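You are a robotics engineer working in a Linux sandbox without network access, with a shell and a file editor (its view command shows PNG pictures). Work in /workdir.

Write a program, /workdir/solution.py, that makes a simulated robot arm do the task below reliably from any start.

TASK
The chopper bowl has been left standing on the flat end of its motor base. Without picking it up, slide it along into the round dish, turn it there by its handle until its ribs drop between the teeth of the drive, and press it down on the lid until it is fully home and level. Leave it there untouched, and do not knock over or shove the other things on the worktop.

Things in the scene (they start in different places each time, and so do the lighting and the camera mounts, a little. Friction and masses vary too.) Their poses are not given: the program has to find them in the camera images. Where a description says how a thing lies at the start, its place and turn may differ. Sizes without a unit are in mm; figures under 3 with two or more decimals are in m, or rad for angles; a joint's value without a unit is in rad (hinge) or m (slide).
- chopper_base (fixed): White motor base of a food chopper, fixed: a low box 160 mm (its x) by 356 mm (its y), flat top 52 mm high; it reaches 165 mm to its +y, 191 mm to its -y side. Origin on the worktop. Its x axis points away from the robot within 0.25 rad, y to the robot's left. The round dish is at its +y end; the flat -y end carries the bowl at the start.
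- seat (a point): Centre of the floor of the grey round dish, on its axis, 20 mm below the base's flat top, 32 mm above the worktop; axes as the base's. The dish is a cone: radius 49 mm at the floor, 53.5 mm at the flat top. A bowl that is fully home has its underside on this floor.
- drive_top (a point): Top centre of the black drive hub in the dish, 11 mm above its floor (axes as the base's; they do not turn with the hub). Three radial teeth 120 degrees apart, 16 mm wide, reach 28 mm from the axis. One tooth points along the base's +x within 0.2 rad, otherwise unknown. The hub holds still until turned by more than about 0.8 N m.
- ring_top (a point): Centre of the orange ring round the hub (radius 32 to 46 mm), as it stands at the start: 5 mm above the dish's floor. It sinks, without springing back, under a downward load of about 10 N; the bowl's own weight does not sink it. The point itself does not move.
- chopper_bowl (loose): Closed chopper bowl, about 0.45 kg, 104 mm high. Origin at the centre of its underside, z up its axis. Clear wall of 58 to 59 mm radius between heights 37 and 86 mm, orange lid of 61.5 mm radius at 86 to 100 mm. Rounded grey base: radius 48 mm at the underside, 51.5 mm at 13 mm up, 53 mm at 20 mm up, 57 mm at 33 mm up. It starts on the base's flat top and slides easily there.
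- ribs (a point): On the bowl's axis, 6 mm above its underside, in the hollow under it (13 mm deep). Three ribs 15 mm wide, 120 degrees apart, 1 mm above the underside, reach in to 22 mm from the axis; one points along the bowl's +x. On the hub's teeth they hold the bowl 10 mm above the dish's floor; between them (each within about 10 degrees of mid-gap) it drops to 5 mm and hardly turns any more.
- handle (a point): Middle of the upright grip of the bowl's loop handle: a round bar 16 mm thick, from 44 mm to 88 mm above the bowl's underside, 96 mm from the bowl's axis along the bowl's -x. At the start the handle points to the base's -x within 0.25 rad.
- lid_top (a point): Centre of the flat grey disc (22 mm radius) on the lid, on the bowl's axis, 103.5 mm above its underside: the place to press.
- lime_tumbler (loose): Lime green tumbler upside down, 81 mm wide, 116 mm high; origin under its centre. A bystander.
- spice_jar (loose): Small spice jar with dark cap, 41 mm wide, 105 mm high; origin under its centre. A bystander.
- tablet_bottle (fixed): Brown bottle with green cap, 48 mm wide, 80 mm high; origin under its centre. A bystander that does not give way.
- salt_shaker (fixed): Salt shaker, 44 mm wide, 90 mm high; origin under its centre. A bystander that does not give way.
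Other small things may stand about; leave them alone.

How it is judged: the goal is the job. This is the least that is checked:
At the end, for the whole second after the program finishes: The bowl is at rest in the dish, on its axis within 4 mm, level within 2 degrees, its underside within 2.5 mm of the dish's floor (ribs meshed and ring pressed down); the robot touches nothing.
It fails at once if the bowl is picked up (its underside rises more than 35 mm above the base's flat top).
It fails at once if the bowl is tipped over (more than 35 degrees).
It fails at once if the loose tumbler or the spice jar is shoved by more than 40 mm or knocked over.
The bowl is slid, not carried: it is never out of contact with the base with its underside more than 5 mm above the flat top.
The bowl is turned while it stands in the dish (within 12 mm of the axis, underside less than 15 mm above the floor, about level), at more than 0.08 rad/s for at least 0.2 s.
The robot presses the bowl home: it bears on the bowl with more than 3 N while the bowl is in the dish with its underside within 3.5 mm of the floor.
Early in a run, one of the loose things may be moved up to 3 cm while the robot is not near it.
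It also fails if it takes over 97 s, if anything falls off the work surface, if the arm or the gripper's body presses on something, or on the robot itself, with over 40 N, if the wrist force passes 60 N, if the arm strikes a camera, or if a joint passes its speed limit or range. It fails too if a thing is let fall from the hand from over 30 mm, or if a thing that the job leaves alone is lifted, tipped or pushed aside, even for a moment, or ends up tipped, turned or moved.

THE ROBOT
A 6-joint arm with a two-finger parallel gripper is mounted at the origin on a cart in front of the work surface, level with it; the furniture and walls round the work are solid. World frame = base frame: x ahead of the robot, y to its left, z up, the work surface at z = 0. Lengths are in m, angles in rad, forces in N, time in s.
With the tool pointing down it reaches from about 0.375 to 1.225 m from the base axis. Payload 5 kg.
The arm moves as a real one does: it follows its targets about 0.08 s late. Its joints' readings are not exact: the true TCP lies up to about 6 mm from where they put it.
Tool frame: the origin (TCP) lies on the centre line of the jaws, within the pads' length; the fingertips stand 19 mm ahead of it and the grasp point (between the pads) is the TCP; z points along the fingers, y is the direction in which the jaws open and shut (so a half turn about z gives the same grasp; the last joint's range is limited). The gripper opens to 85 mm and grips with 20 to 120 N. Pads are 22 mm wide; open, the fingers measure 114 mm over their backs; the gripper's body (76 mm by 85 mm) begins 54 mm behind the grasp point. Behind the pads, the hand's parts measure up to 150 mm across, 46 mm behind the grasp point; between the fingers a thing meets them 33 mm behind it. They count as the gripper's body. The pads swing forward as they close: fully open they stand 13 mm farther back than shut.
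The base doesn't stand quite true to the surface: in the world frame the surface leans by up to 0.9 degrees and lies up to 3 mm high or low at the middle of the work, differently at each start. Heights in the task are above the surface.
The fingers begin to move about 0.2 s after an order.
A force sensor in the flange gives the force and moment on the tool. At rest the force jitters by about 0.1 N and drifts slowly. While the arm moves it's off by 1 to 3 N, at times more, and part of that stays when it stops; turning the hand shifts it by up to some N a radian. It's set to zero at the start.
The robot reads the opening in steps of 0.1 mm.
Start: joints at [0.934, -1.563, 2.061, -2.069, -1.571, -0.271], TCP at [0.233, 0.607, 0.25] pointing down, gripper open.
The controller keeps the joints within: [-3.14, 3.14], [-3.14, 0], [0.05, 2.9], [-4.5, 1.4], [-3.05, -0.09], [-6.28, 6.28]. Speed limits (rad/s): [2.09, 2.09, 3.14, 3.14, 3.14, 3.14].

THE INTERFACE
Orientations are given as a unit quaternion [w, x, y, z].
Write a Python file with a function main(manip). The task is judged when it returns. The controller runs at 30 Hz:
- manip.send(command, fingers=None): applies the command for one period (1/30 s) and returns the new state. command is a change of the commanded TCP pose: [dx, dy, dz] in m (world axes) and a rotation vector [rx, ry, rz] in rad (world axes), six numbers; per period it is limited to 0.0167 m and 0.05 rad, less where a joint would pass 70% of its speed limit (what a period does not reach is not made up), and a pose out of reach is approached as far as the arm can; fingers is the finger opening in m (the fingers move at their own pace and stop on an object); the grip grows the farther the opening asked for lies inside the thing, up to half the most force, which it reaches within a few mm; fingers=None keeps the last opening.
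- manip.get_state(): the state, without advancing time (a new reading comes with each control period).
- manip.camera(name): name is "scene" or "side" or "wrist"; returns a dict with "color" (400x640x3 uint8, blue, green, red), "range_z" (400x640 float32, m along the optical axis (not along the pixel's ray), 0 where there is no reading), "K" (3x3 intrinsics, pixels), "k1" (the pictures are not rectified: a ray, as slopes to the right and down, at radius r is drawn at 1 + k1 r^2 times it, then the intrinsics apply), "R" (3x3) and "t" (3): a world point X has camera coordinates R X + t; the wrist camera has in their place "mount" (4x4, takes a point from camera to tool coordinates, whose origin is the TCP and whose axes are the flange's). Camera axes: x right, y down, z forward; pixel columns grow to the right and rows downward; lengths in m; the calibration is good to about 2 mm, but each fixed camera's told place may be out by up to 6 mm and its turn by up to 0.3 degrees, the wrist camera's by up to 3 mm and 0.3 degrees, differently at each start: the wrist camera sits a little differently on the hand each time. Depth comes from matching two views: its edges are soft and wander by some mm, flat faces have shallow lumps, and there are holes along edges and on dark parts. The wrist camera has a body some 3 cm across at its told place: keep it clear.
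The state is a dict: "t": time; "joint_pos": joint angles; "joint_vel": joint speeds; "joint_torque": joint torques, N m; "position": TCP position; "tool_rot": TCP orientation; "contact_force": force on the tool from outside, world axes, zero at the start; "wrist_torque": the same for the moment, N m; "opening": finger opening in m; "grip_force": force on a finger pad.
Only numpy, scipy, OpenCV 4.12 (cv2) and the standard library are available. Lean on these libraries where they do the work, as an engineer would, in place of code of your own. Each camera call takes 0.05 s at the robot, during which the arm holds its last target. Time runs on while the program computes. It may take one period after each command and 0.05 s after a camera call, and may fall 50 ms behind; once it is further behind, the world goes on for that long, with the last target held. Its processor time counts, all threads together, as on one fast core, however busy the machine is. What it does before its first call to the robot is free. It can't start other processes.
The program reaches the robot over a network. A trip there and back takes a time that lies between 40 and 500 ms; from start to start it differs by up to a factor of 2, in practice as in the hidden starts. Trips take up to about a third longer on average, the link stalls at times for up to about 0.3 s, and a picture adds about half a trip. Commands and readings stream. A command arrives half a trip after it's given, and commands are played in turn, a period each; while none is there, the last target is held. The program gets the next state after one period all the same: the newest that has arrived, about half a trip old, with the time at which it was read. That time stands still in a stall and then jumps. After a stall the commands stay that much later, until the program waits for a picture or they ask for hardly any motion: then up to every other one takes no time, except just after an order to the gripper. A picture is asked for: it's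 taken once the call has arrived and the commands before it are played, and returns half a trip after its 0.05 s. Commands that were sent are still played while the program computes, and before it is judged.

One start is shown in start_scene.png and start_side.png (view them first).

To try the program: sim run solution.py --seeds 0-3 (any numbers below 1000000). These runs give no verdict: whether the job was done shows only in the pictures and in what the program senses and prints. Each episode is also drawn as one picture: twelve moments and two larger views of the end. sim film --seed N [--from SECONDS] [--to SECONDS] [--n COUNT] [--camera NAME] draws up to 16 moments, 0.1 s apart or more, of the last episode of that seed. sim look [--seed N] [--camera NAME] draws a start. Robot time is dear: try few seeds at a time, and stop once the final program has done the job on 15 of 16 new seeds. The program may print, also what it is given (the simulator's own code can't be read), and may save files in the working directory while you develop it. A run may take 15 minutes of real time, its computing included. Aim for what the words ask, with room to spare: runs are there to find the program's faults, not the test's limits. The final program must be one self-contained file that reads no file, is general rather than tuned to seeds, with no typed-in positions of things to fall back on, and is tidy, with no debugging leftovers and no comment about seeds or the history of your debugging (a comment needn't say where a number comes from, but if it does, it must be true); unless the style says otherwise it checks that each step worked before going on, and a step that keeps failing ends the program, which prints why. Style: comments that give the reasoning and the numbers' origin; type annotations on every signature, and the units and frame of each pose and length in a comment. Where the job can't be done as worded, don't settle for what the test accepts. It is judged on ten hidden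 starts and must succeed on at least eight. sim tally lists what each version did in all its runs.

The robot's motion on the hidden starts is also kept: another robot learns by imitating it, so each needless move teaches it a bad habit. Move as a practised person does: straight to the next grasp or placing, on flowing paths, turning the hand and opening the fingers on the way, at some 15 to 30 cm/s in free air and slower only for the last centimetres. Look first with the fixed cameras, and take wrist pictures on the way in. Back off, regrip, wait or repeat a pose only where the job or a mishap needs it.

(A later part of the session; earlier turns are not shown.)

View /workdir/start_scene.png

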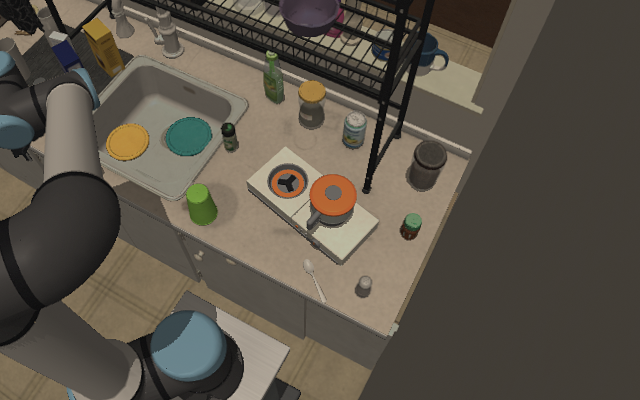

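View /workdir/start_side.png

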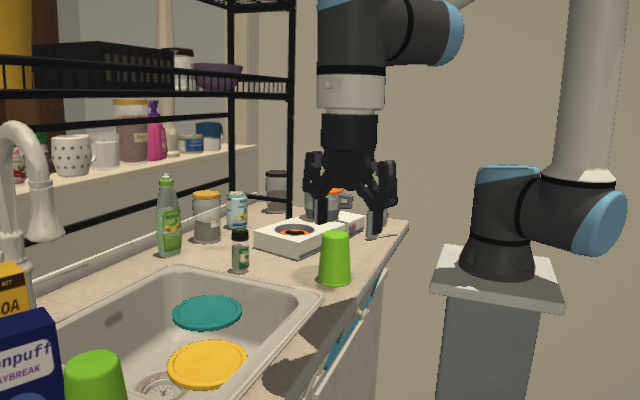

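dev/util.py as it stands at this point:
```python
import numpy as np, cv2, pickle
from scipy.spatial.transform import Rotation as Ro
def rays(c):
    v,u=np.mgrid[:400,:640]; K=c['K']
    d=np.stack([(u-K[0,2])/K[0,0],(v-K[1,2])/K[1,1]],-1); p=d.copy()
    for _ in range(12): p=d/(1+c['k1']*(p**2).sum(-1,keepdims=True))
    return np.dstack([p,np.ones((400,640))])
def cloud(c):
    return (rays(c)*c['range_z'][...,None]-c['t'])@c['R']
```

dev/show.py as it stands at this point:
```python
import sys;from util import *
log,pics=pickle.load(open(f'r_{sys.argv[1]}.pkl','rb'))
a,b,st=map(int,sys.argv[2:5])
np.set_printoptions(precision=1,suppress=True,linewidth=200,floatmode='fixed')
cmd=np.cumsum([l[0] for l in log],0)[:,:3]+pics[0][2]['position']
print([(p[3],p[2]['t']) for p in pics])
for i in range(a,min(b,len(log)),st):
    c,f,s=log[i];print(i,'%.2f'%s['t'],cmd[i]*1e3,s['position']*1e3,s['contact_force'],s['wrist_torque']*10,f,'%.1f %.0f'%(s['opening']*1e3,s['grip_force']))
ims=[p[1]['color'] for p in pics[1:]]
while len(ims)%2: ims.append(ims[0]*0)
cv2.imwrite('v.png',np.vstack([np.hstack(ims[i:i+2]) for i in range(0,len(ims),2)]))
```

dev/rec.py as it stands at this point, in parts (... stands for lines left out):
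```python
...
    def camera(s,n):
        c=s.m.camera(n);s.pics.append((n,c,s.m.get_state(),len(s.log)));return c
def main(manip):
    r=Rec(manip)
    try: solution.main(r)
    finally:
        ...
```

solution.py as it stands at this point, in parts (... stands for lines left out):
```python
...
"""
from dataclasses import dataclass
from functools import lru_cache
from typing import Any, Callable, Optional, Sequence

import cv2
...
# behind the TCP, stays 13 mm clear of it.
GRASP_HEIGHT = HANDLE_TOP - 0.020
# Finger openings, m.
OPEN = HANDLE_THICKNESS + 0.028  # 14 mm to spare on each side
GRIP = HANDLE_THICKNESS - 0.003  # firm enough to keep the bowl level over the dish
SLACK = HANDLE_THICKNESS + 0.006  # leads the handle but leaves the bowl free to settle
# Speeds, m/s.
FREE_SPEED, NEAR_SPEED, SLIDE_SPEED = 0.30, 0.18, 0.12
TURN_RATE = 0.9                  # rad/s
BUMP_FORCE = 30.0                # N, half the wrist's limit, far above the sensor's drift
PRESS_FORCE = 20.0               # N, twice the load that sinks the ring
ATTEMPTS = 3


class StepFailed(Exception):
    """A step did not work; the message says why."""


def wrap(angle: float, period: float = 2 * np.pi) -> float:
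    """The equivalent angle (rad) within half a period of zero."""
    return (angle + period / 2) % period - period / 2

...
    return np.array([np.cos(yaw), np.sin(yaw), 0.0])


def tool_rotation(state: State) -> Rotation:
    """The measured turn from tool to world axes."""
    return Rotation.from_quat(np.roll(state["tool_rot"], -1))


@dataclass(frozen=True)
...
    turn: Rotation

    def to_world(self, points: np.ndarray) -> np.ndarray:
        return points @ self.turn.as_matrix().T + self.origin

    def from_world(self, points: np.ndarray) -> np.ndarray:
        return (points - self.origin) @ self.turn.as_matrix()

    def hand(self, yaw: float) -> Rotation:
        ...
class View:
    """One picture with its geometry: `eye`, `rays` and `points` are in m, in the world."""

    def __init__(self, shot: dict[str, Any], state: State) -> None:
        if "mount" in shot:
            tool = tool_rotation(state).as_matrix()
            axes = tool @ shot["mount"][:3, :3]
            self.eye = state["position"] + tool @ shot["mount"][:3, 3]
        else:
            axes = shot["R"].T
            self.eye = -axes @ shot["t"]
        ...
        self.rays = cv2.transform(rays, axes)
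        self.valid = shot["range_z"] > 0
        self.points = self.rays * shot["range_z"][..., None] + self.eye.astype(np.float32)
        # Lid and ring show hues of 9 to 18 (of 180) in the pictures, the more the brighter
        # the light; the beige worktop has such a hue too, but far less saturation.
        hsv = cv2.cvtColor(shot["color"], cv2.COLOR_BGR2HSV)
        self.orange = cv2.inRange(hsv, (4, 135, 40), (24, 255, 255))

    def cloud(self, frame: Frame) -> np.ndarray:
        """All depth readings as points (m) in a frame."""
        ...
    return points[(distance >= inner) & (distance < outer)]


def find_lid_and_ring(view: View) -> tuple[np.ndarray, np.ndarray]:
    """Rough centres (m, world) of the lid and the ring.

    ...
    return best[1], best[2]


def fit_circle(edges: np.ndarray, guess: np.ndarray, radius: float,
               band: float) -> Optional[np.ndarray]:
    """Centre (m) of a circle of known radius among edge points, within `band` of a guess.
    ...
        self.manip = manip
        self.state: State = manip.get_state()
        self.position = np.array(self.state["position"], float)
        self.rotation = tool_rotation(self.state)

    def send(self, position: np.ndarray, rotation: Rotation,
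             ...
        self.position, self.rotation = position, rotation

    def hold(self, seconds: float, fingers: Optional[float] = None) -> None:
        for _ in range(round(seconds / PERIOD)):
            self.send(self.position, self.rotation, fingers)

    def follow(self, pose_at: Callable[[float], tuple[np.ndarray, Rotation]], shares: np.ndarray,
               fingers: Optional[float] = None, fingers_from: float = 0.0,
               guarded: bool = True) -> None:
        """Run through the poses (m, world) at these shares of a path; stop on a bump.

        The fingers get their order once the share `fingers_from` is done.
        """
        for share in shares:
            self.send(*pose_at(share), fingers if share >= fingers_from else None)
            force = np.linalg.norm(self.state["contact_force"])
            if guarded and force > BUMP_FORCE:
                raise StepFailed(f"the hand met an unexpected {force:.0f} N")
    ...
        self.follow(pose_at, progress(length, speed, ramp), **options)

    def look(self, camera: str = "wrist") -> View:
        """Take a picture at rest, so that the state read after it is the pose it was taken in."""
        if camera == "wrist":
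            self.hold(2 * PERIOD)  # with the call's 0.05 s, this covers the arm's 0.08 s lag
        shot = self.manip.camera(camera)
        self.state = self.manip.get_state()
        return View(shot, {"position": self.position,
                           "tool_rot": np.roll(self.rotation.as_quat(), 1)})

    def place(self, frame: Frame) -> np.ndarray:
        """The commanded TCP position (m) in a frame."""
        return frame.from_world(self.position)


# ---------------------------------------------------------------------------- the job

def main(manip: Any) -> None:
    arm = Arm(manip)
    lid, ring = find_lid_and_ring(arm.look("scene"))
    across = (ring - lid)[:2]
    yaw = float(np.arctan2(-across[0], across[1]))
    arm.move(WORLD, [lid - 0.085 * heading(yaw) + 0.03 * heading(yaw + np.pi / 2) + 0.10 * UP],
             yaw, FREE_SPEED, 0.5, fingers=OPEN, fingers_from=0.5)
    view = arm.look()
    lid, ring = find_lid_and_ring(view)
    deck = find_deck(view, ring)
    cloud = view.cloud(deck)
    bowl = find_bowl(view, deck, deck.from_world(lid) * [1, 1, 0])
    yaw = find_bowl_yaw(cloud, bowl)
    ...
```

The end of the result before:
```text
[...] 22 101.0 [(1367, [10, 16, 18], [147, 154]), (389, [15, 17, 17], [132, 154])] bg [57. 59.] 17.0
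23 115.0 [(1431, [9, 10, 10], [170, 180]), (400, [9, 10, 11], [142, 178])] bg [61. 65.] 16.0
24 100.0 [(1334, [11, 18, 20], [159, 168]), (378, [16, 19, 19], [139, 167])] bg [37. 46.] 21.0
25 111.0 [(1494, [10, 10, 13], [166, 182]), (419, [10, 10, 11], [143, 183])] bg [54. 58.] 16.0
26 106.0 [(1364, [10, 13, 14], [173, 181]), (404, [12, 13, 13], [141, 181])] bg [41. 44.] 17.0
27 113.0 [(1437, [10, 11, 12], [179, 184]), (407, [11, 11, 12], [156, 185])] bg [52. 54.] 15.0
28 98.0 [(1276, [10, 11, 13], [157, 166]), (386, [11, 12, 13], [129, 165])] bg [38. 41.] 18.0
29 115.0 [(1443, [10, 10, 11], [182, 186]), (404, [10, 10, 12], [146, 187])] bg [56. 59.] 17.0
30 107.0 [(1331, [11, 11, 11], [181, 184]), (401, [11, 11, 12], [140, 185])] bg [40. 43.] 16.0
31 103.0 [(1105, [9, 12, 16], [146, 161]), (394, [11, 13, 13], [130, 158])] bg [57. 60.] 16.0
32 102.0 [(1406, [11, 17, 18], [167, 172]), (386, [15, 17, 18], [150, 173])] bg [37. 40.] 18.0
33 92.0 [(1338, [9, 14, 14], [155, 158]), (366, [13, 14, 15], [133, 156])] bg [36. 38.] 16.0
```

```bash
cd /workdir; python3 - <<'E'
s=open('solution.py').read()
s=s[:s.index('def main(manip')]
def rep(a,b):
    global s
    assert a in s,a
    s=s.replace(a,b)
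rep("from typing import Any, Callable, Optional, Sequence","from typing import Any, Callable, Optional, Sequence")
rep('''SLACK = HANDLE_THICKNESS + 0.006  # leads the handle but leaves the bowl free to settle
# Speeds, m/s.
FREE_SPEED, NEAR_SPEED, SLIDE_SPEED = 0.30, 0.18, 0.12
TURN_RATE = 0.9                  # rad/s
BUMP_FORCE = 30.0                # N, half the wrist's limit, far above the sensor's drift
PRESS_FORCE = 20.0               # N, twice the load that sinks the ring
ATTEMPTS = 3
''','''SLACK = HANDLE_THICKNESS + 0.006    # leads the handle but leaves the bowl free to settle
RELEASE = HANDLE_THICKNESS + 0.016  # clear of the handle, and quick to shut for the press
FINGER_DELAY = 0.2                  # s from an order until the fingers move

FREE_SPEED, NEAR_SPEED, SLIDE_SPEED = 0.30, 0.20, 0.13  # m/s
LOWER_SPEED, PRESS_SPEED = 0.04, 0.015                  # m/s, for the last centimetre
TURN_RATE = 0.8                                         # rad/s

BUMP_FORCE = 30.0   # N, half the wrist's limit and far above the sensor's drift
TOUCH_FORCE = 2.5   # N, above the sensor's noise in slow motion, below the ring's 10 N
HOME_FORCE = 25.0   # N, well above the 16 N measured for the ring and friction together
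PRESS_LIMIT = 32.0  # N, the most the press may build up
STIFFNESS = 31e3    # N/m of target below the measured TCP, measured while pressing on the lid
ATTEMPTS = 3
''')
rep('''OPEN = HANDLE_THICKNESS + 0.028  # 14''','''OPEN = HANDLE_THICKNESS + 0.028     # 14''')
rep('''GRIP = HANDLE_THICKNESS - 0.003  # firm''','''GRIP = HANDLE_THICKNESS - 0.003     # firm''')
rep('''def tool_rotation(state: State) -> Rotation:
    """The measured turn from tool to world axes."""
    return Rotation.from_quat(np.roll(state["tool_rot"], -1))
''','''def turned(vector: np.ndarray, angle: float) -> np.ndarray:
    """A vector turned about z by an angle (rad)."""
    return Rotation.from_euler("z", angle).apply(vector)


def level(point: np.ndarray) -> np.ndarray:
    """A point (m) brought down to z = 0 of its frame."""
    return np.array([point[0], point[1], 0.0])
''')
rep('''        return points @ self.turn.as_matrix().T + self.origin''','''        """Points (m) of this frame in the world."""
        return self.turn.apply(points) + self.origin''')
rep('''        return (points - self.origin) @ self.turn.as_matrix()''','''        """Points (m) of the world in this frame."""
        return self.turn.apply(points - self.origin, inverse=True)''')
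rep('''    def __init__(self, shot: dict[str, Any], state: State) -> None:
        if "mount" in shot:
            tool = tool_rotation(state).as_matrix()
            axes = tool @ shot["mount"][:3, :3]
            self.eye = state["position"] + tool @ shot["mount"][:3, 3]
''','''    def __init__(self, shot: dict[str, Any], tool: Frame) -> None:
        if "mount" in shot:
            axes = tool.turn.as_matrix() @ shot["mount"][:3, :3]
            self.eye = tool.to_world(np.array(shot["mount"][:3, 3]))
''')
rep('''        # Lid and ring show hues of 9 to 18 (of 180) in the pictures, the more the brighter
        # the light; the beige worktop has such a hue too, but far less saturation.
        hsv = cv2.cvtColor(shot["color"], cv2.COLOR_BGR2HSV)
        self.orange = cv2.inRange(hsv, (4, 135, 40), (24, 255, 255))
''','''        # Lid and ring were measured at hues of 9 to 20 (of 180), depending on the light. The
        # beige worktop has such a hue too, but its saturation is under 75, theirs over 145;
        # the wrist camera draws all colours more saturated than the scene camera.
        saturation = 135 if "mount" in shot else 110
        hsv = cv2.cvtColor(shot["color"], cv2.COLOR_BGR2HSV)
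        self.orange = cv2.inRange(hsv, (3, saturation, 30), (29, 255, 255))
''')
rep("self.rotation = tool_rotation(self.state)",'self.rotation = Rotation.from_quat(np.roll(self.state["tool_rot"], -1))')
rep('''        for _ in range(round(seconds / PERIOD)):''','''        """Stay at the last pose."""
        for _ in range(round(seconds / PERIOD)):''')
rep('''               fingers: Optional[float] = None, fingers_from: float = 0.0,
''','''               fingers: Optional[float] = None, fingers_lead: float = np.inf,
''')
rep('''        The fingers get their order once the share `fingers_from` is done.
        """
        for share in shares:
            self.send(*pose_at(share), fingers if share >= fingers_from else None)
''','''        The fingers get their order `fingers_lead` s before the end, by default at once.
        """
        for index, share in enumerate(shares):
            due = (len(shares) - index) * PERIOD <= fingers_lead
            self.send(*pose_at(share), fingers if due else None)
''')
rep('''"""Take a picture at rest, so that the state read after it is the pose it was taken in."""''','''"""Take a picture at rest, so that the commanded pose is the one it is taken in."""''')
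rep('''        return View(shot, {"position": self.position,
                           "tool_rot": np.roll(self.rotation.as_quat(), 1)})
''','''        return View(shot, Frame(self.position, self.rotation))
''')
rep('''        """The commanded TCP position (m) in a frame."""
        return frame.from_world(self.position)
''','''        """The commanded TCP position (m) in a frame."""
        return frame.from_world(self.position)

    def check_grip(self) -> None:
        """Fail unless the fingers last reported squeezing something as thick as the handle."""
        opening, force = self.state["opening"], self.state["grip_force"]
        if abs(opening - HANDLE_THICKNESS) > 0.004 or force < 10:
            raise StepFailed(f"the handle is not held ({opening * 1e3:.0f} mm, {force:.0f} N)")

    def withdraw(self, height: float) -> None:
        """After a mishap: let go and rise straight to a height (m, world), if lower."""
        if self.position[2] < height:
            self.hold(2 * FINGER_DELAY, OPEN)
            start, rise, rotation = self.position, height - self.position[2], self.rotation
            self.follow(lambda share: (start + share * rise * UP, rotation),
                        progress(rise, NEAR_SPEED, 0.4), guarded=False)
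''')
s+='''class Job:
    """The steps of the job and what has been learnt about the scene so far."""

    lid: np.ndarray   # m, world, rough: where the lid was last seen before the grasp
    ring: np.ndarray  # m, world, rough
    deck: Frame
    dish: np.ndarray  # m, deck: the dish's axis as seen with the handle in hand
    bowl: np.ndarray  # m, deck: centre of the bowl's underside
    yaw: float        # rad, deck: the hand's
    tooth: float      # rad, deck: the tooth nearest to the bowl's x at the start

    def __init__(self, arm: Arm) -> None:
        self.arm = arm
        # A TCP height (m, world) that has the fingertips 30 mm over the lid on the flat top.
        self.clear_height = DECK_ABOVE_WORKTOP + DISC_HEIGHT + FINGERTIP + 0.03

    def locate(self, attempt: int) -> None:
        """Find bowl and dish with the scene camera, which looks past the arm at its start."""
        self.lid, self.ring = find_lid_and_ring(self.arm.look("scene"))

    def survey(self, height: float) -> None:
        """Go in to `height` m over the lid's level and measure everything from there."""
        across = self.ring - self.lid
        yaw = float(np.arctan2(-across[0], across[1]))
        # Over the handle and a little short of it on the dish's side, whence the arm comes:
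        # dish, lid and handle then all show above the fingers in the picture.
        viewpoint = self.lid + turned(np.array([-HANDLE_REACH, 0.03, height]), yaw)
        self.arm.move(WORLD, [viewpoint], yaw, FREE_SPEED, 0.5, fingers=OPEN)
        view = self.arm.look()
        self.lid, self.ring = find_lid_and_ring(view)
        self.deck = find_deck(view, self.ring)
        self.bowl = level(find_bowl(view, self.deck, level(self.deck.from_world(self.lid))))
        cloud = view.cloud(self.deck)
        self.yaw = find_bowl_yaw(cloud, self.bowl)
        self.tooth = self.yaw + wrap(find_tooth_yaw(cloud) - self.yaw, TOOTH_PITCH)

    def take_handle(self, attempt: int) -> None:
        """Grip the handle from above, and measure how the bowl then sits in the hand."""
        arm = self.arm
        if attempt:
            arm.withdraw(self.clear_height)
        self.survey(0.10 + 0.03 * attempt)  # a higher viewpoint takes in more
        grasp = self.bowl - HANDLE_REACH * heading(self.yaw) + GRASP_HEIGHT * UP
        # The curve is upright by the time the fingertips come down beside the lid.
        arm.move(self.deck, [grasp + 0.09 * UP, grasp + 0.06 * UP, grasp], self.yaw, NEAR_SPEED,
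                 fingers=GRIP, fingers_lead=FINGER_DELAY)
        arm.hold(0.3)  # the fingers were measured to shut at 0.14 m/s
        # The jaws have drawn the handle to their middle, which the camera knows only to 3 mm;
        # the dish leaves 3 mm of play. Bowl and dish in one picture share that error.
        view = arm.look()
        arm.check_grip()
        self.bowl = level(find_bowl(view, self.deck, self.bowl))
        edges = view.orange_edges(self.deck, RING_Z + deck_offset(view, self.deck))
        dish = fit_circle(edges, np.zeros(2), RING_INNER, 0.004)
        # From so low the dish may be out of sight; the survey's place for it then stands.
        self.dish = np.zeros(3) if dish is None else level(dish)

    def slide(self) -> None:
        """Slide the bowl along the flat top, held level, and let it down onto the teeth."""
        arm = self.arm
        # The handle will be turned anticlockwise, away from the tumbler beyond the dish. It
        # starts that way during the slide, only so far that the ribs still land on the teeth.
        yaw = max(self.yaw, self.tooth + np.radians(10))
        over_dish = self.dish + turned(arm.place(self.deck) - self.bowl, yaw - self.yaw)
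        # Aiming 0.5 mm low keeps the bowl on the top although its lean is known only to
        # 0.3 degrees; the grip gives that much.
        arm.move(self.deck, [over_dish - 0.0005 * UP], yaw, SLIDE_SPEED)
        self.yaw = yaw
        arm.check_grip()
        # The hand stops 1.5 mm short of the teeth and slackens: the bowl finds its own rest.
        arm.move(self.deck, [over_dish + (ON_TEETH_Z + 0.0015) * UP], yaw, LOWER_SPEED, 0.2,
                 fingers=SLACK, fingers_lead=FINGER_DELAY)
        arm.hold(0.15)
        self.bowl = self.dish + ON_TEETH_Z * UP

    def measure_gap(self) -> float:
        """Look at the bowl in the dish; returns its underside's height (m) over the floor."""
        view = self.arm.look()
        self.bowl = find_bowl(view, self.deck, self.bowl)
        off_axis = np.linalg.norm((self.bowl - self.dish)[:2])
        if off_axis > 0.012:  # the dish's play, and the camera's error turned with the hand
            raise StepFailed(f"the bowl is {off_axis * 1e3:.0f} mm off the dish's axis")
        return self.bowl[2] - deck_offset(view, self.deck) - FLOOR_Z

    def mesh(self, attempt: int) -> None:
        """Lead the handle round the dish's axis until the ribs are in mid-gap, and let go."""
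        arm, deck, start = self.arm, self.deck, self.yaw
        # The gap is 20 degrees wide: later attempts search one width to either side.
        sweep = self.tooth + TOOTH_PITCH / 2 + np.radians((0, 20, -20)[attempt]) - start
        sweep += np.sign(sweep) * (SLACK - HANDLE_THICKNESS) / 2 / HANDLE_REACH  # the handle trails
        lever = arm.place(deck) - self.dish

        def pose_at(share: float) -> tuple[np.ndarray, Rotation]:
            self.yaw = start + share * sweep
            return deck.to_world(self.dish + turned(lever, share * sweep)), deck.hand(self.yaw)

        if attempt:
            arm.hold(FINGER_DELAY, SLACK)
        arm.follow(pose_at, progress(abs(sweep), TURN_RATE, 0.3),
                   fingers=RELEASE, fingers_lead=FINGER_DELAY / 2)
        self.gap = self.measure_gap()
        if self.gap > (RING_Z + ON_TEETH_Z) / 2 - FLOOR_Z:
            raise StepFailed(f"the ribs have not dropped (bowl {self.gap * 1e3:.1f} mm up)")

    def push_down(self, travel: float) -> float:
        """Push from just over the lid until the floor answers; returns the force (N) reached.

        The floor is hard and readings are late, so stopping on the force would overshoot.
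        Instead the target is never put farther below the highest place where the floor may
        yet be met than PRESS_LIMIT allows. That place is not above the last reported TCP,
        and at least `travel` m of the ring's soft stroke below where the hand was last free.
        """
        arm, deck = self.arm, self.deck
        target = arm.place(deck)
        hover = free = target[2]
        zero, force = arm.state["contact_force"][2], 0.0
        for _ in range(round(6.0 / PERIOD)):  # over twice the time a press takes
            reached = deck.from_world(arm.state["position"])[2]
            if reached > hover - 0.001:
                zero = arm.state["contact_force"][2]
            force = arm.state["contact_force"][2] - zero
            if force > HOME_FORCE or reached < hover - 0.02:  # lid and ring lie within 16 mm
                break
            if force < TOUCH_FORCE:
                free = reached
            lowest = min(reached, free - travel) - PRESS_LIMIT / STIFFNESS
            target[2] -= np.clip(target[2] - lowest, 0.0, PRESS_SPEED * PERIOD)
            arm.send(deck.to_world(target), arm.rotation)
        return force

    def press(self, attempt: int) -> None:
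        """Press the lid's disc with shut fingertips, lift off, and see that the bowl is home."""
        arm, deck = self.arm, self.deck
        here, touch = arm.place(deck), self.bowl + (DISC_HEIGHT + FINGERTIP) * UP
        # Up along the handle first, then over the lid's edge with 15 mm or more to spare.
        rise = [] if attempt else [here + 0.06 * UP, here + 0.10 * UP]
        # The curve ends 6 mm over the disc, twice what the camera's place may be out by.
        arm.move(deck, [*rise, touch + 0.035 * UP, touch + 0.006 * UP], self.yaw, NEAR_SPEED, 0.35,
                 fingers=0.0, fingers_lead=0.7)
        # 0.7 mm is kept in hand for the error of the gap's measurement.
        force = self.push_down(float(np.clip(self.gap, 0.0007, RING_TRAVEL)) - 0.0007)
        # Leaving a little backwards uncovers the lid for the camera. Late readings still
        # show the press, hence no guard.
        arm.move(deck, [touch + 0.03 * UP, touch + 0.06 * UP - 0.03 * heading(self.yaw)],
                 self.yaw, NEAR_SPEED, 0.3, guarded=False)
        self.gap = self.measure_gap()
        # A lean of 2 degrees on the 48 mm underside would lift its centre by 1.7 mm, so a
        # smaller gap means level too.
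        if self.gap > 0.0012:
            raise StepFailed(f"the bowl is still {self.gap * 1e3:.1f} mm up after {force:.0f} N")
        print(f"The bowl is home: pressed with {force:.0f} N, gap {self.gap * 1e3:.1f} mm.")


def persist(name: str, step: Callable[[int], None]) -> None:
    """Run a step, which is given the attempt's number, until it works or attempts run out."""
    for attempt in range(ATTEMPTS):
        try:
            step(attempt)
            return
        except StepFailed as failure:
            print(f"{name}, attempt {attempt + 1}: {failure}.")
    raise StepFailed(f"{name} failed {ATTEMPTS} times")


def main(manip: Any) -> None:
    job = Job(Arm(manip))
    try:
        persist("finding the chopper", job.locate)
        persist("taking the handle", job.take_handle)
        job.slide()
        persist("turning the bowl into mesh", job.mesh)
        persist("pressing the bowl home", job.press)
    except StepFailed as failure:
        print(f"Stopping: {failure}.")
        job.arm.withdraw(job.clear_height)
'''
rep('''    yaw: float        # rad, deck: the hand's
''','''    gap: float        # m from the dish's floor up to the bowl's underside
    yaw: float        # rad, deck: the hand's
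''')
open('solution.py','w').write(s)
E
python3 - <<'E'
import numpy as np
from scipy.interpolate import BPoly
c=BPoly(np.array([[96,59.5],[96,119.5],[96,159.5],[0,142.5],[0,113.5]])[:,None,:],[0,1])
print((c(np.linspace(0,1,15))-[0,107.5]).round(0).tolist())
c=BPoly(np.array([[45,198],[0,158],[0,128],[0,68.]])[:,None,:],[0,1])
print((c(np.linspace(0,1,15))-[0,19]).round(0).tolist())
E
cat > dev/sumr.py <<'E'
import sys;sys.path.insert(0,'..');from util import *
np.set_printoptions(precision=1,suppress=True,linewidth=200,floatmode='fixed')
for k in sys.argv[1:]:
    log,pics=pickle.load(open(f'r_{k}.pkl','rb'));n=[p[3] for p in pics]
    F=np.array([l[2]['contact_force'] for l in log]);F0=F[n[1]+2]
    a,b=n[2],n[3]
    print(k,n,[round(p[2]['t'],1) for p in pics],'open',pics[2][2]['opening'],round(pics[2][2]['grip_force']))
    print('  slide Fz',(F[a:b:4,2]-F0[2]).round().astype(int).tolist(),'max',np.linalg.norm(F[a:b]-F0,axis=1).max().round(),'press',np.linalg.norm(F[b:],axis=1).max().round())
E
sed -i 's/    r=Rec(manip)/    r=Rec(manip)\n    J=solution.Job;mg=getattr(J,"_mg",J.measure_gap);J._mg=mg\n    def f(s):\n        g=mg(s);print("gap %.1f"%(g*1e3),(s.bowl*1e3).round(1),"dish",(s.dish*1e3).round(1),"yaw %.0f tooth %.0f"%(np.degrees(s.yaw),np.degrees(s.tooth)),s.deck.origin.round(3));return g\n    J.measure_gap=f/' dev/rec.py
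sim run dev/rec.py --seeds 22,24,12 || true
```

```text
[[96.0, -48.0], [96.0, -32.0], [95.0, -17.0], [93.0, -3.0], [89.0, 8.0], [83.0, 17.0], [75.0, 24.0], [66.0, 29.0], [55.0, 31.0], [43.0, 31.0], [31.0, 30.0], [19.0, 26.0], [10.0, 21.0], [3.0, 14.0], [0.0, 6.0]]
[[45.0, 179.0], [36.0, 171.0], [28.0, 162.0], [22.0, 154.0], [16.0, 146.0], [12.0, 138.0], [8.0, 130.0], [6.0, 122.0], [4.0, 113.0], [2.0, 104.0], [1.0, 94.0], [0.0, 84.0], [0.0, 73.0], [0.0, 61.0], [0.0, 49.0]]
seed 22: ran (16.02 s, 0.05 s of it while the program computed)
  peaks (forces smoothed over 0.04 s; joint_speed as a share of its limit): {'wrist_N': 29.44, 'joint_speed': 0.39}
  printed:
    gap 4.4 [  1.8  -1.2 -15.4] dish [0.3 0.6 0. ] yaw 56 tooth -6 [0.517 0.064 0.051]
    gap 0.2 [  1.2  -0.7 -18.8] dish [0.3 0.6 0. ] yaw 56 tooth -6 [0.517 0.064 0.051]
    The bowl is home: pressed with 26 N, gap 0.2 mm.
    log 3
seed 24: ran (14.57 s, 0.05 s of it while the program computed)
  peaks (forces smoothed over 0.04 s; joint_speed as a share of its limit): {'wrist_N': 34.98, 'joint_speed': 0.35}
  printed:
    gap 4.5 [ -1.2  -0.2 -15. ] dish [0.3 0.7 0. ] yaw 71 tooth 9 [0.54  0.117 0.055]
    gap 0.4 [ -3.4  -0.4 -18.9] dish [0.3 0.7 0. ] yaw 71 tooth 9 [0.54  0.117 0.055]
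    The bowl is home: pressed with 27 N, gap 0.4 mm.
    log 1
seed 12: ran (17.12 s, 0.05 s of it while the program computed)
  peaks (forces smoothed over 0.04 s; joint_speed as a share of its limit): {'wrist_N': 30.18, 'joint_speed': 0.38}
  printed:
    gap 4.1 [  1.   -0.1 -15.1] dish [0.9 0.2 0. ] yaw 61 tooth -1 [0.561 0.031 0.057]
    gap 0.3 [ -1.    0.3 -18.7] dish [0.9 0.2 0. ] yaw 61 tooth -1 [0.561 0.031 0.057]
    The bowl is home: pressed with 25 N, gap 0.3 mm.
    log 2
seed 12 drawn, picture: /workdir/pics/film_8_12.png
seed 22 drawn, picture: /workdir/pics/film_8_22.png
seed 24 drawn, picture: /workdir/pics/film_8_24.png
3 run
```

View /workdir/pics/film_8_12.png

```bash
cd /workdir/dev; python3 sumr.py 1 2 3; python3 show.py 2 280 500 3; cat > h.py <<'E'
import sys;sys.path.insert(0,'..');from util import *;import solution as S
rows=[]
for k in sys.argv[1:]:
    log,pics=pickle.load(open(f'r_{k}.pkl','rb'));r=[]
    for p in pics[1:5]:
        im=p[1]['color'].copy();m=S.View(p[1],S.WORLD).orange
        im[cv2.morphologyEx(m,cv2.MORPH_GRADIENT,np.ones((3,3)))>0]=(255,0,0);r.append(cv2.resize(im,(448,280),interpolation=cv2.INTER_AREA))
    rows.append(np.hstack(r))
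cv2.imwrite('w.png',np.vstack(rows))
E
python3 h.py 0 1 2 3; cd ..; sim film --seed 24 --from 5 --to 13 --n 16 --camera side
```

View /workdir/dev/w.png

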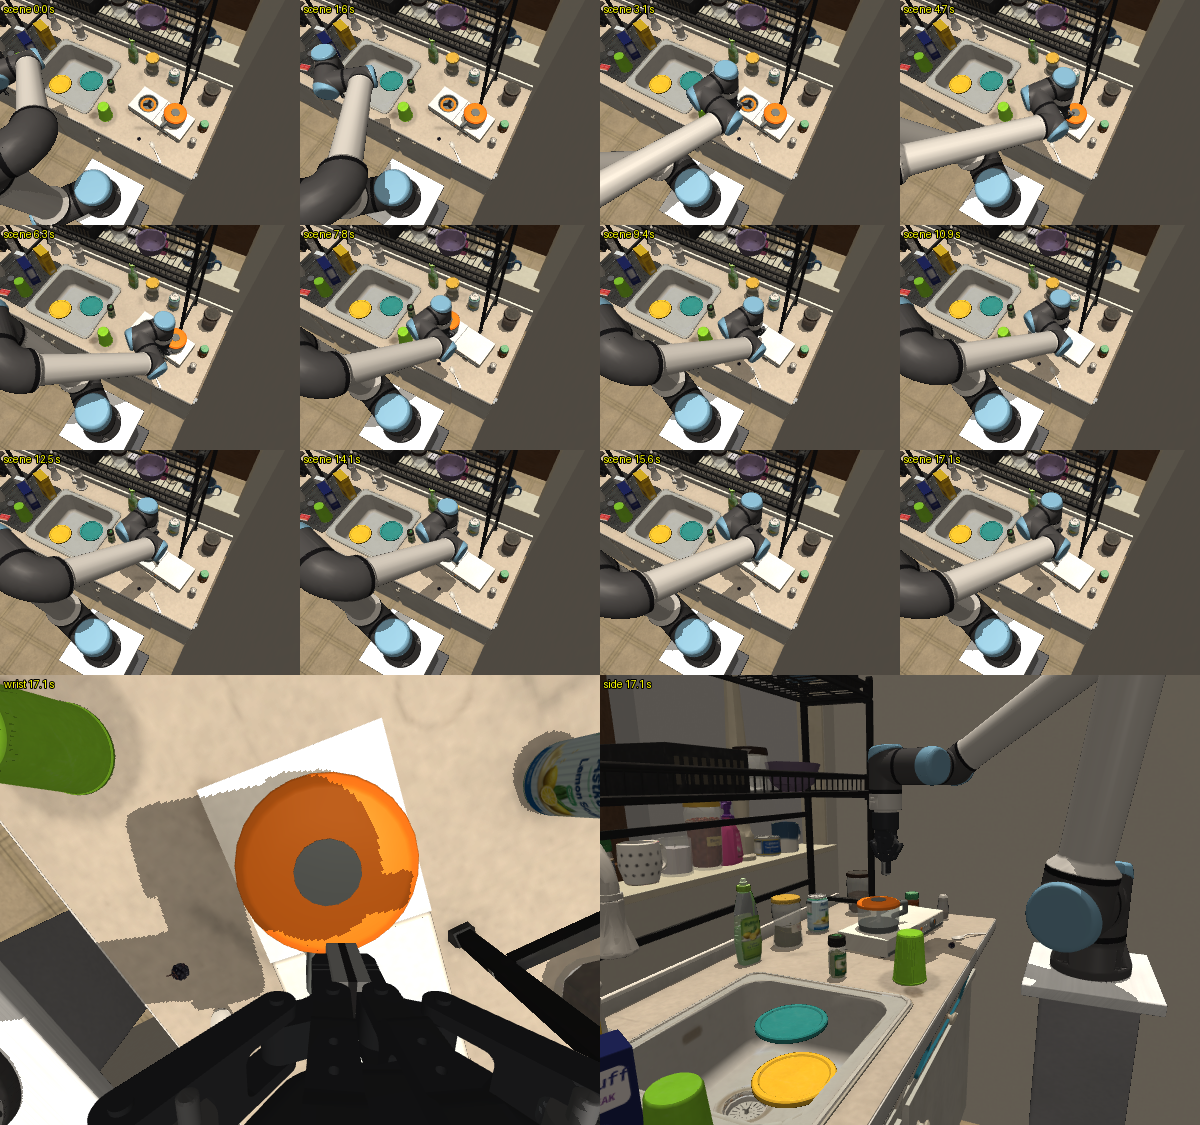

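```text
1 [0, 83, 127, 232, 341] [0.3, 3.4, 5.3, 9.1, 13.2] open 0.014858999999999999 58
  slide Fz [2, 2, 2, 1, 2, 2, 3, 5, 6, 7, 7, 4, -5, -4, -4, 0, 0, 0, 0, 1, 1, 0, 0, -1, 0, 0, 0] max 8.0 press 36.0
2 [0, 91, 134, 239, 388] [0.3, 4.0, 6.1, 10.2, 15.7] open 0.014732 58
  slide Fz [3, 3, 3, 1, 1, 3, 4, 3, 8, 8, 9, 11, 6, -3, -3, -1, 4, 1, 1, 0, 1, 1, 1, 1, 0, 1, 1] max 11.0 press 31.0
3 [0, 86, 131, 233, 363] [0.3, 3.6, 5.8, 9.8, 14.6] open 0.014732 58
  slide Fz [3, 3, 3, 2, 1, 1, 3, 4, 5, 5, 8, 8, 7, 8, -5, -4, -2, 4, 0, 0, 0, 0, 0, 0, -1, 1] max 11.0 press 30.0
[(0, 0.3333), (91, 4.05), (134, 6.1083), (239, 10.175), (388, 15.675)]
280 11.58 [561.3  32.1 170.1] [558.7  27.3 180.9] [-0.3  1.9  1.8] [ 1.8 -1.0  0.1] None 0.0 0
283 11.68 [561.3  32.1 170.1] [560.9  31.6 173.2] [-0.0  1.3 -0.5] [ 1.0 -0.4  0.0] None 0.0 0
286 11.78 [561.4  32.1 168.6] [561.2  32.2 170.1] [-0.7  0.6  0.3] [0.2 0.1 0.1] None 0.0 0
289 11.88 [561.4  32.1 167.1] [561.3  32.1 170.0] [-0.4  0.6  0.6] [0.1 0.0 0.1] None 0.0 0
292 11.96 [561.4  32.0 165.6] [561.3  32.1 170.1] [-0.7  0.6  0.7] [ 0.1  0.1 -0.0] None 0.0 0
295 12.06 [561.4  32.0 165.6] [561.4  32.1 170.0] [-0.5  0.4  1.3] [0.1 0.1 0.1] None 0.0 0
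298 12.18 [561.4  32.0 164.9] [561.4  32.1 168.7] [-0.8  0.4  0.3] [0.2 0.1 0.0] None 0.0 0
301 12.28 [561.4  32.0 163.4] [561.4  32.0 167.1] [-0.7  0.4  0.7] [0.0 0.0 0.1] None 0.0 0
304 12.38 [561.4  32.0 161.9] [561.3  32.0 165.8] [-0.6  0.2 -0.3] [0.1 0.0 0.1] None 0.0 0
307 12.48 [561.4  32.0 161.2] [561.4  32.0 165.6] [-0.7  0.4  0.5] [ 0.1 -0.0  0.1] None 0.0 0
310 12.56 [561.4  32.0 161.0] [561.4  32.0 165.1] [-0.7  0.7  0.4] [ 0.0 -0.1  0.2] None 0.0 0
313 12.68 [561.4  32.0 159.6] [561.5  32.0 163.4] [-1.9  1.7  8.1] [ 2.2  3.4 -0.0] None 0.0 4
316 12.75 [561.4  32.0 159.3] [561.8  32.0 162.7] [-4.9  3.2 12.0] [ 7.0 11.7  0.0] None -0.0 6
319 12.86 [561.4  32.0 159.3] [561.7  32.0 161.8] [-5.0  3.1 11.1] [ 7.8 12.4 -0.1] None 0.0 5
322 12.98 [561.4  32.0 159.3] [561.7  32.0 161.2] [-6.0  4.7 13.7] [10.5 16.6 -0.1] None 0.0 7
325 13.08 [561.4  32.0 159.3] [561.8  32.0 160.2] [-7.1  5.0 15.1] [12.9 18.2 -0.1] None 0.0 8
328 13.18 [561.4  32.0 158.9] [561.7  32.1 159.9] [-5.6  5.1 12.3] [11.7 14.3  0.0] None 0.0 6
331 13.27 [561.4  32.0 158.8] [561.7  32.0 159.8] [-4.6  4.1 10.8] [ 9.8 10.8  0.1] None -0.0 5
334 13.37 [561.4  32.0 158.8] [561.7  32.0 159.8] [-4.6  4.1 10.8] [ 9.7 10.9  0.1] None -0.0 5
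337 13.47 [561.4  32.0 158.8] [561.7  32.0 159.8] [-5.1  4.4 11.3] [10.2 11.8  0.1] None -0.0 6
340 13.56 [561.4  32.0 158.6] [561.8  32.1 159.5] [-6.4  4.9 13.8] [12.6 14.9  0.1] None -0.0 7
343 13.68 [561.4  31.9 158.3] [561.8  32.1 159.4] [-7.5  5.6 15.4] [14.5 18.6  0.0] None -0.0 8
346 13.78 [561.4  31.9 158.3] [561.8  32.1 159.4] [-7.5  5.6 15.5] [14.5 18.7  0.0] None -0.0 8
349 13.86 [561.4  31.9 158.3] [561.8  32.1 159.4] [-7.2  5.6 15.6] [14.4 18.8  0.0] None -0.0 8
352 13.97 [561.4  31.9 158.3] [561.8  32.1 159.3] [-9.6  6.7 20.8] [17.4 26.0  0.1] None -0.0 10
355 14.08 [561.4  31.9 158.2] [561.9  32.1 159.2] [-11.5   7.2  24.1] [18.9 31.8 -0.0] None -0.0 12
358 14.18 [561.4  31.9 158.2] [561.9  32.1 159.2] [-11.7   7.2  23.8] [18.7 31.5 -0.0] None -0.0 12
361 14.28 [561.4  31.9 158.2] [561.9  32.1 159.2] [-11.6   6.8  24.2] [18.6 31.7 -0.0] None -0.0 12
364 14.36 [561.4  31.9 158.2] [561.9  32.1 159.2] [-12.9   7.4  25.9] [19.4 34.3 -0.0] None -0.0 13
367 14.48 [561.4  32.0 159.7] [562.0  32.1 159.2] [-13.3   7.3  27.1] [19.9 36.4 -0.0] None -0.0 13
370 14.58 [561.0  31.5 168.7] [562.0  32.1 159.2] [-13.7   7.7  27.1] [19.8 36.3  0.0] None -0.0 13
373 14.68 [559.0  28.3 185.3] [562.0  32.1 159.2] [-13.3   7.4  27.0] [19.7 36.2 -0.1] None -0.0 13
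376 14.76 [554.9  21.3 202.7] [562.0  32.1 159.2] [-10.3   6.5  22.5] [16.1 26.7 -0.0] None -0.0 11
379 14.88 [549.9  12.7 216.6] [561.4  32.0 160.4] [-1.3  0.6 -0.8] [-0.0  0.1  0.1] None 0.0 0
382 14.97 [546.9   7.4 223.3] [560.7  31.5 167.9] [-0.6 -0.9 -2.5] [ 0.7 -0.1 -0.0] None 0.0 0
385 15.08 [546.3   6.5 224.3] [558.5  27.6 186.6] [-0.6  0.4 -0.6] [ 0.8 -0.3  0.1] None 0.0 0
picture: /workdir/pics/part_0_24.png
```

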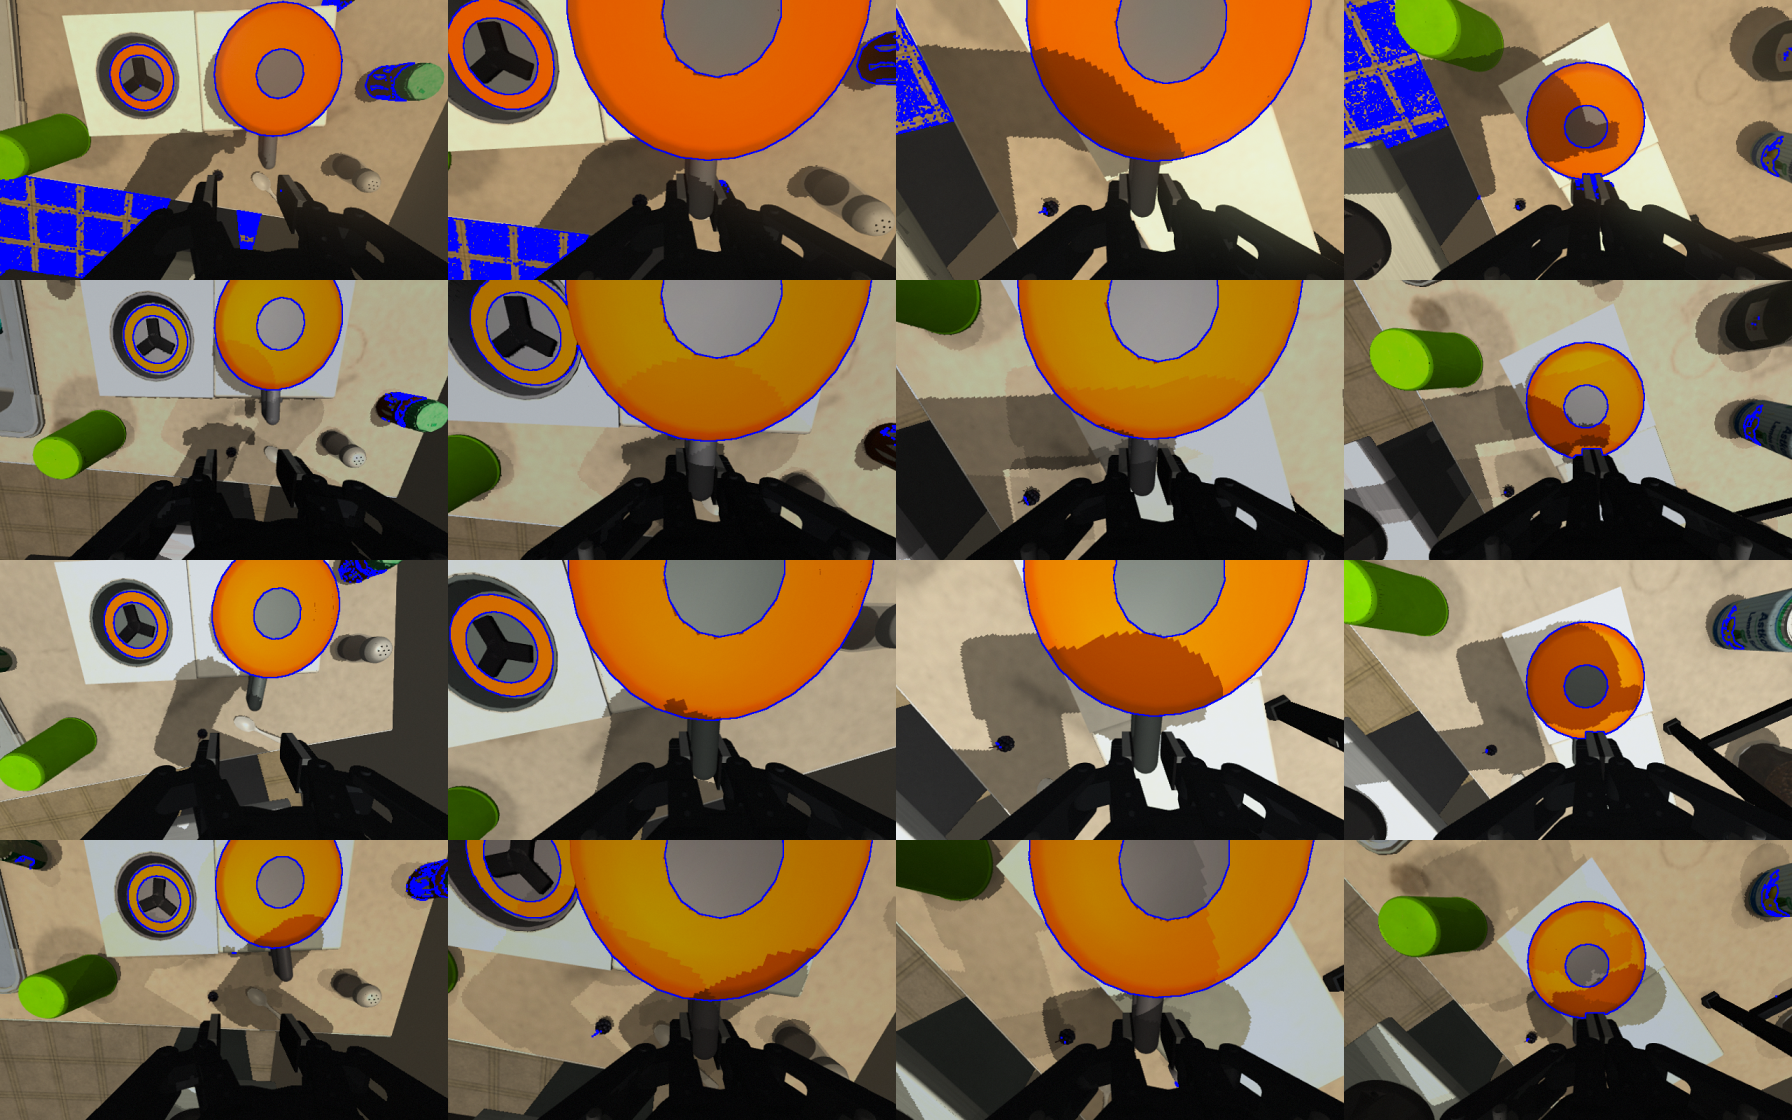

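View /workdir/pics/part_0_24.png

```bash
cd /workdir; python3 - <<'E'
s=open('solution.py').read()
def rep(a,b):
    global s
    assert a in s,a
    s=s.replace(a,b)
a=s.index('def find_lid_and_ring');b=s.index('def fit_circle')
s=s[:a]+'''def orange_rounds(view: View, height: float, radius: float) -> list[tuple[float, np.ndarray]]:
    """Orange patches of about this radius (m) at about this height (m) over the flat top.

    Each comes as (misfit of its radius in m, centre in m in the world). Height and size tell
    lid and ring from each other, and from the yellow crockery and the brown bottle. The
    tolerances allow for the scene camera, whose heights were seen to be out by up to 15 mm.
    """
    heights = view.points[..., 2]
    wanted = view.valid & (np.abs(heights - DECK_ABOVE_WORKTOP - height) < 0.035)
    mask = cv2.morphologyEx(view.orange * wanted, cv2.MORPH_CLOSE, np.ones((3, 3), np.uint8))
    count, labels, stats, _ = cv2.connectedComponentsWithStats(mask)
    rounds = []
    for label in range(1, count):
        patch = (labels == label) & wanted if stats[label, cv2.CC_STAT_AREA] > 120 else None
        if patch is None:
            continue
        z, rays = float(np.median(heights[patch])), view.rays[patch]
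        flat = view.eye[:2] + rays[:, :2] * ((z - view.eye[2]) / rays[:, 2:])
        centre, size = cv2.minEnclosingCircle(cv2.convexHull(flat.astype(np.float32)))
        if abs(size - radius) < 0.015:
            rounds.append((abs(size - radius), np.array([*centre, z])))
    return rounds


def find_lid_and_ring(view: View) -> tuple[np.ndarray, np.ndarray]:
    """Rough centres (m, world) of the lid and the ring."""
    lids = orange_rounds(view, DISC_HEIGHT, LID_RADIUS)
    rings = orange_rounds(view, RING_Z, RING_OUTER)
    # Bowl and dish are both on the 356 mm long base and do not overlap.
    pairs = [(lid_misfit + ring_misfit, lid, ring)
             for lid_misfit, lid in lids for ring_misfit, ring in rings
             if 0.09 < np.linalg.norm((lid - ring)[:2]) < 0.28]
    if not pairs:
        raise StepFailed("the bowl's lid and the dish's ring are not both in the picture")
    _, lid, ring = min(pairs, key=lambda pair: pair[0])
    return lid, ring


'''+s[b:]
rep('''    count, labels, stats, _ = cv2.connectedComponentsWithStats(mask)
    rounds = []
    for label in range(1, count):
        patch = (labels == label) & wanted if stats[label, cv2.CC_STAT_AREA] > 120 else None
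        if patch is None:
            continue
''','''    _, labels, stats, _ = cv2.connectedComponentsWithStats(mask)
    rounds = []
    # The smallest wanted patch, the ring in the scene picture, has some 400 pixels.
    for label in 1 + np.flatnonzero(stats[1:, cv2.CC_STAT_AREA] > 120):
        patch = (labels == label) & wanted
''')
rep('''        # beige worktop has such a hue too, but its saturation is under 75, theirs over 145;
        # the wrist camera draws all colours more saturated than the scene camera.
        saturation = 135 if''','''        # beige worktop has such a hue too, but in the scene picture its saturation is under
        # 75 and theirs over 140. The wrist camera draws both about half as saturated again.
        saturation = 165 if''')
rep("HOME_FORCE = 25.0 ","HOME_FORCE = 22.0 ");rep("PRESS_LIMIT = 32.0","PRESS_LIMIT = 34.0")
open('solution.py','w').write(s)
E
cd dev; cat > i.py <<'E'
import sys,time;sys.path.insert(0,'..');from util import *;import solution as S
c=pickle.load(open('p0_0.pkl','rb'))['side'];P=cloud(c)[c['range_z']>0]
for z in np.arange(.2,.65,.05):
    q=P[(P[:,0]>.5)&(P[:,1]>-.05)&(P[:,1]<.6)&(abs(P[:,2]-z)<.025)];print(round(z,2),len(q),np.percentile(q[:,0],[.5,5]).round(3) if len(q) else '')
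for k in sys.argv[1:]:
    log,pics=pickle.load(open(f'r_{k}.pkl','rb'))
    for p in pics[:2]:
        s=p[2];v=S.View(p[1],S.Frame(s['position'],Ro.from_quat(np.roll(s['tool_rot'],-1))));t=time.process_time()
        hsv=cv2.cvtColor(p[1]['color'],cv2.COLOR_BGR2HSV)
        print(k,p[0],[[(round(a*1e3,1),b.round(3).tolist()) for a,b in S.orange_rounds(v,h,r)] for h,r in((.1035,.0615),(-.015,.046))],round(time.process_time()-t,3),
          np.median(hsv[...,1][v.orange>0]),np.percentile(hsv[...,1][v.valid&(abs(v.points[...,2])<.01)],[50,90]))
E
python3 i.py 0 1 2 3
```

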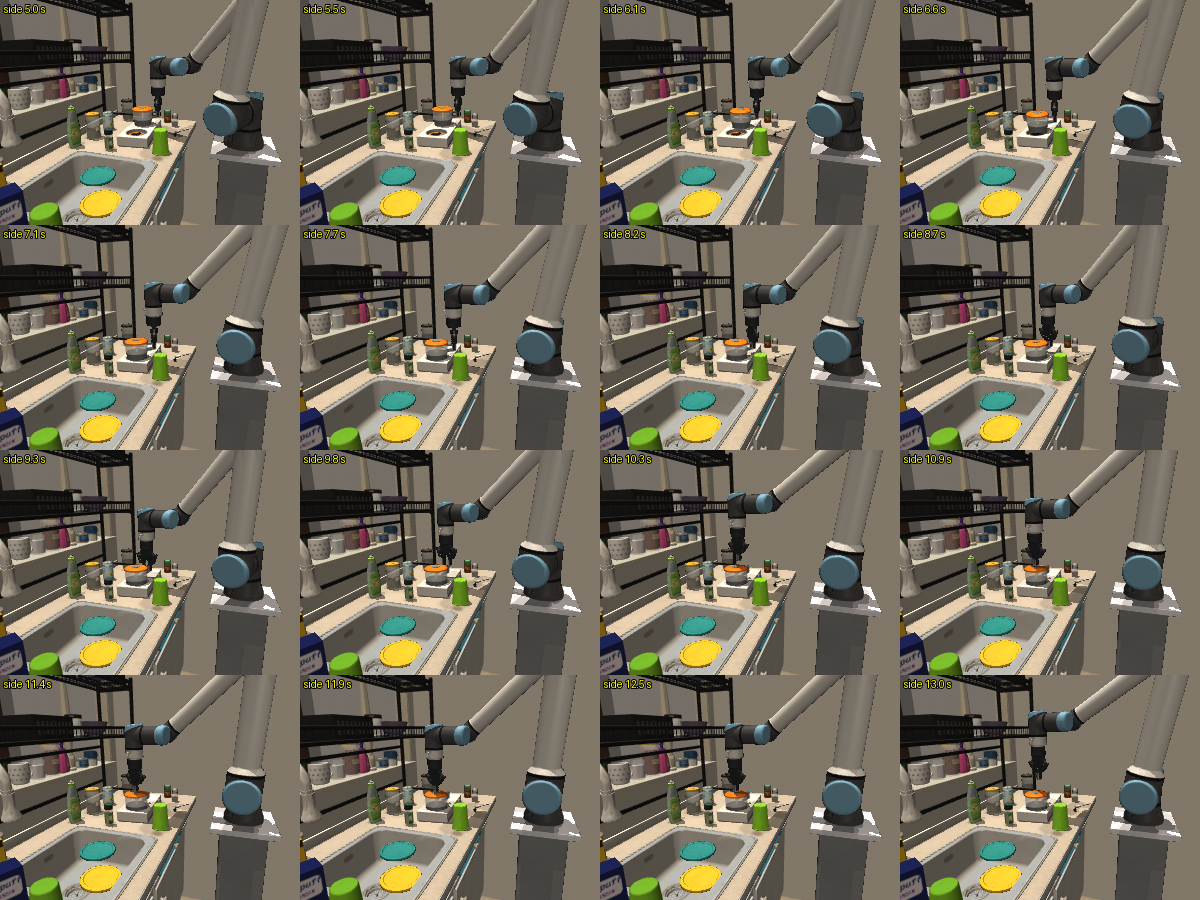

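```text
0.2 2946 [0.806 0.884]
0.25 3210 [0.888 0.902]
0.3 2149 [0.914 0.918]
0.35 876 [0.87  0.876]
0.4 691 [0.653 0.657]
0.45 2309 [0.652 0.655]
0.5 1879 [0.659 0.673]
0.55 155 [0.835 0.884]
0.6 224 [0.937 0.94 ]
0 scene [[(7.8, [0.667, 0.822, 0.16]), (0.5, [0.542, -0.046, 0.141])], [(0.9, [0.511, 0.128, 0.029])]] 0.017 165.0 [64. 66.]
0 wrist [[(2.4, [0.536, -0.046, 0.155])], [(0.1, [0.502, 0.121, 0.039])]] 0.017 255.0 [ 96. 100.]
1 scene [[(0.4, [0.55, -0.034, 0.148])], [(0.7, [0.534, 0.119, 0.037])]] 0.013 151.0 [36. 45.]
1 wrist [[(2.3, [0.559, -0.032, 0.156])], [(0.1, [0.54, 0.117, 0.04])]] 0.014 255.0 [57. 72.]
2 scene [[(14.5, [0.667, 0.815, 0.166]), (1.0, [0.525, -0.146, 0.152])], [(0.3, [0.564, 0.031, 0.036])]] 0.015 155.0 [44. 46.]
2 wrist [[(2.3, [0.526, -0.145, 0.16])], [(0.2, [0.561, 0.03, 0.042])]] 0.015 255.0 [61. 64.]
3 scene [[(12.1, [0.645, 0.821, 0.164]), (0.7, [0.516, -0.082, 0.15])], [(0.2, [0.511, 0.069, 0.034])]] 0.014 154.0 [56. 59.]
3 wrist [[(2.5, [0.526, -0.083, 0.154])], [(0.1, [0.517, 0.064, 0.036])]] 0.016 255.0 [83. 87.]
```

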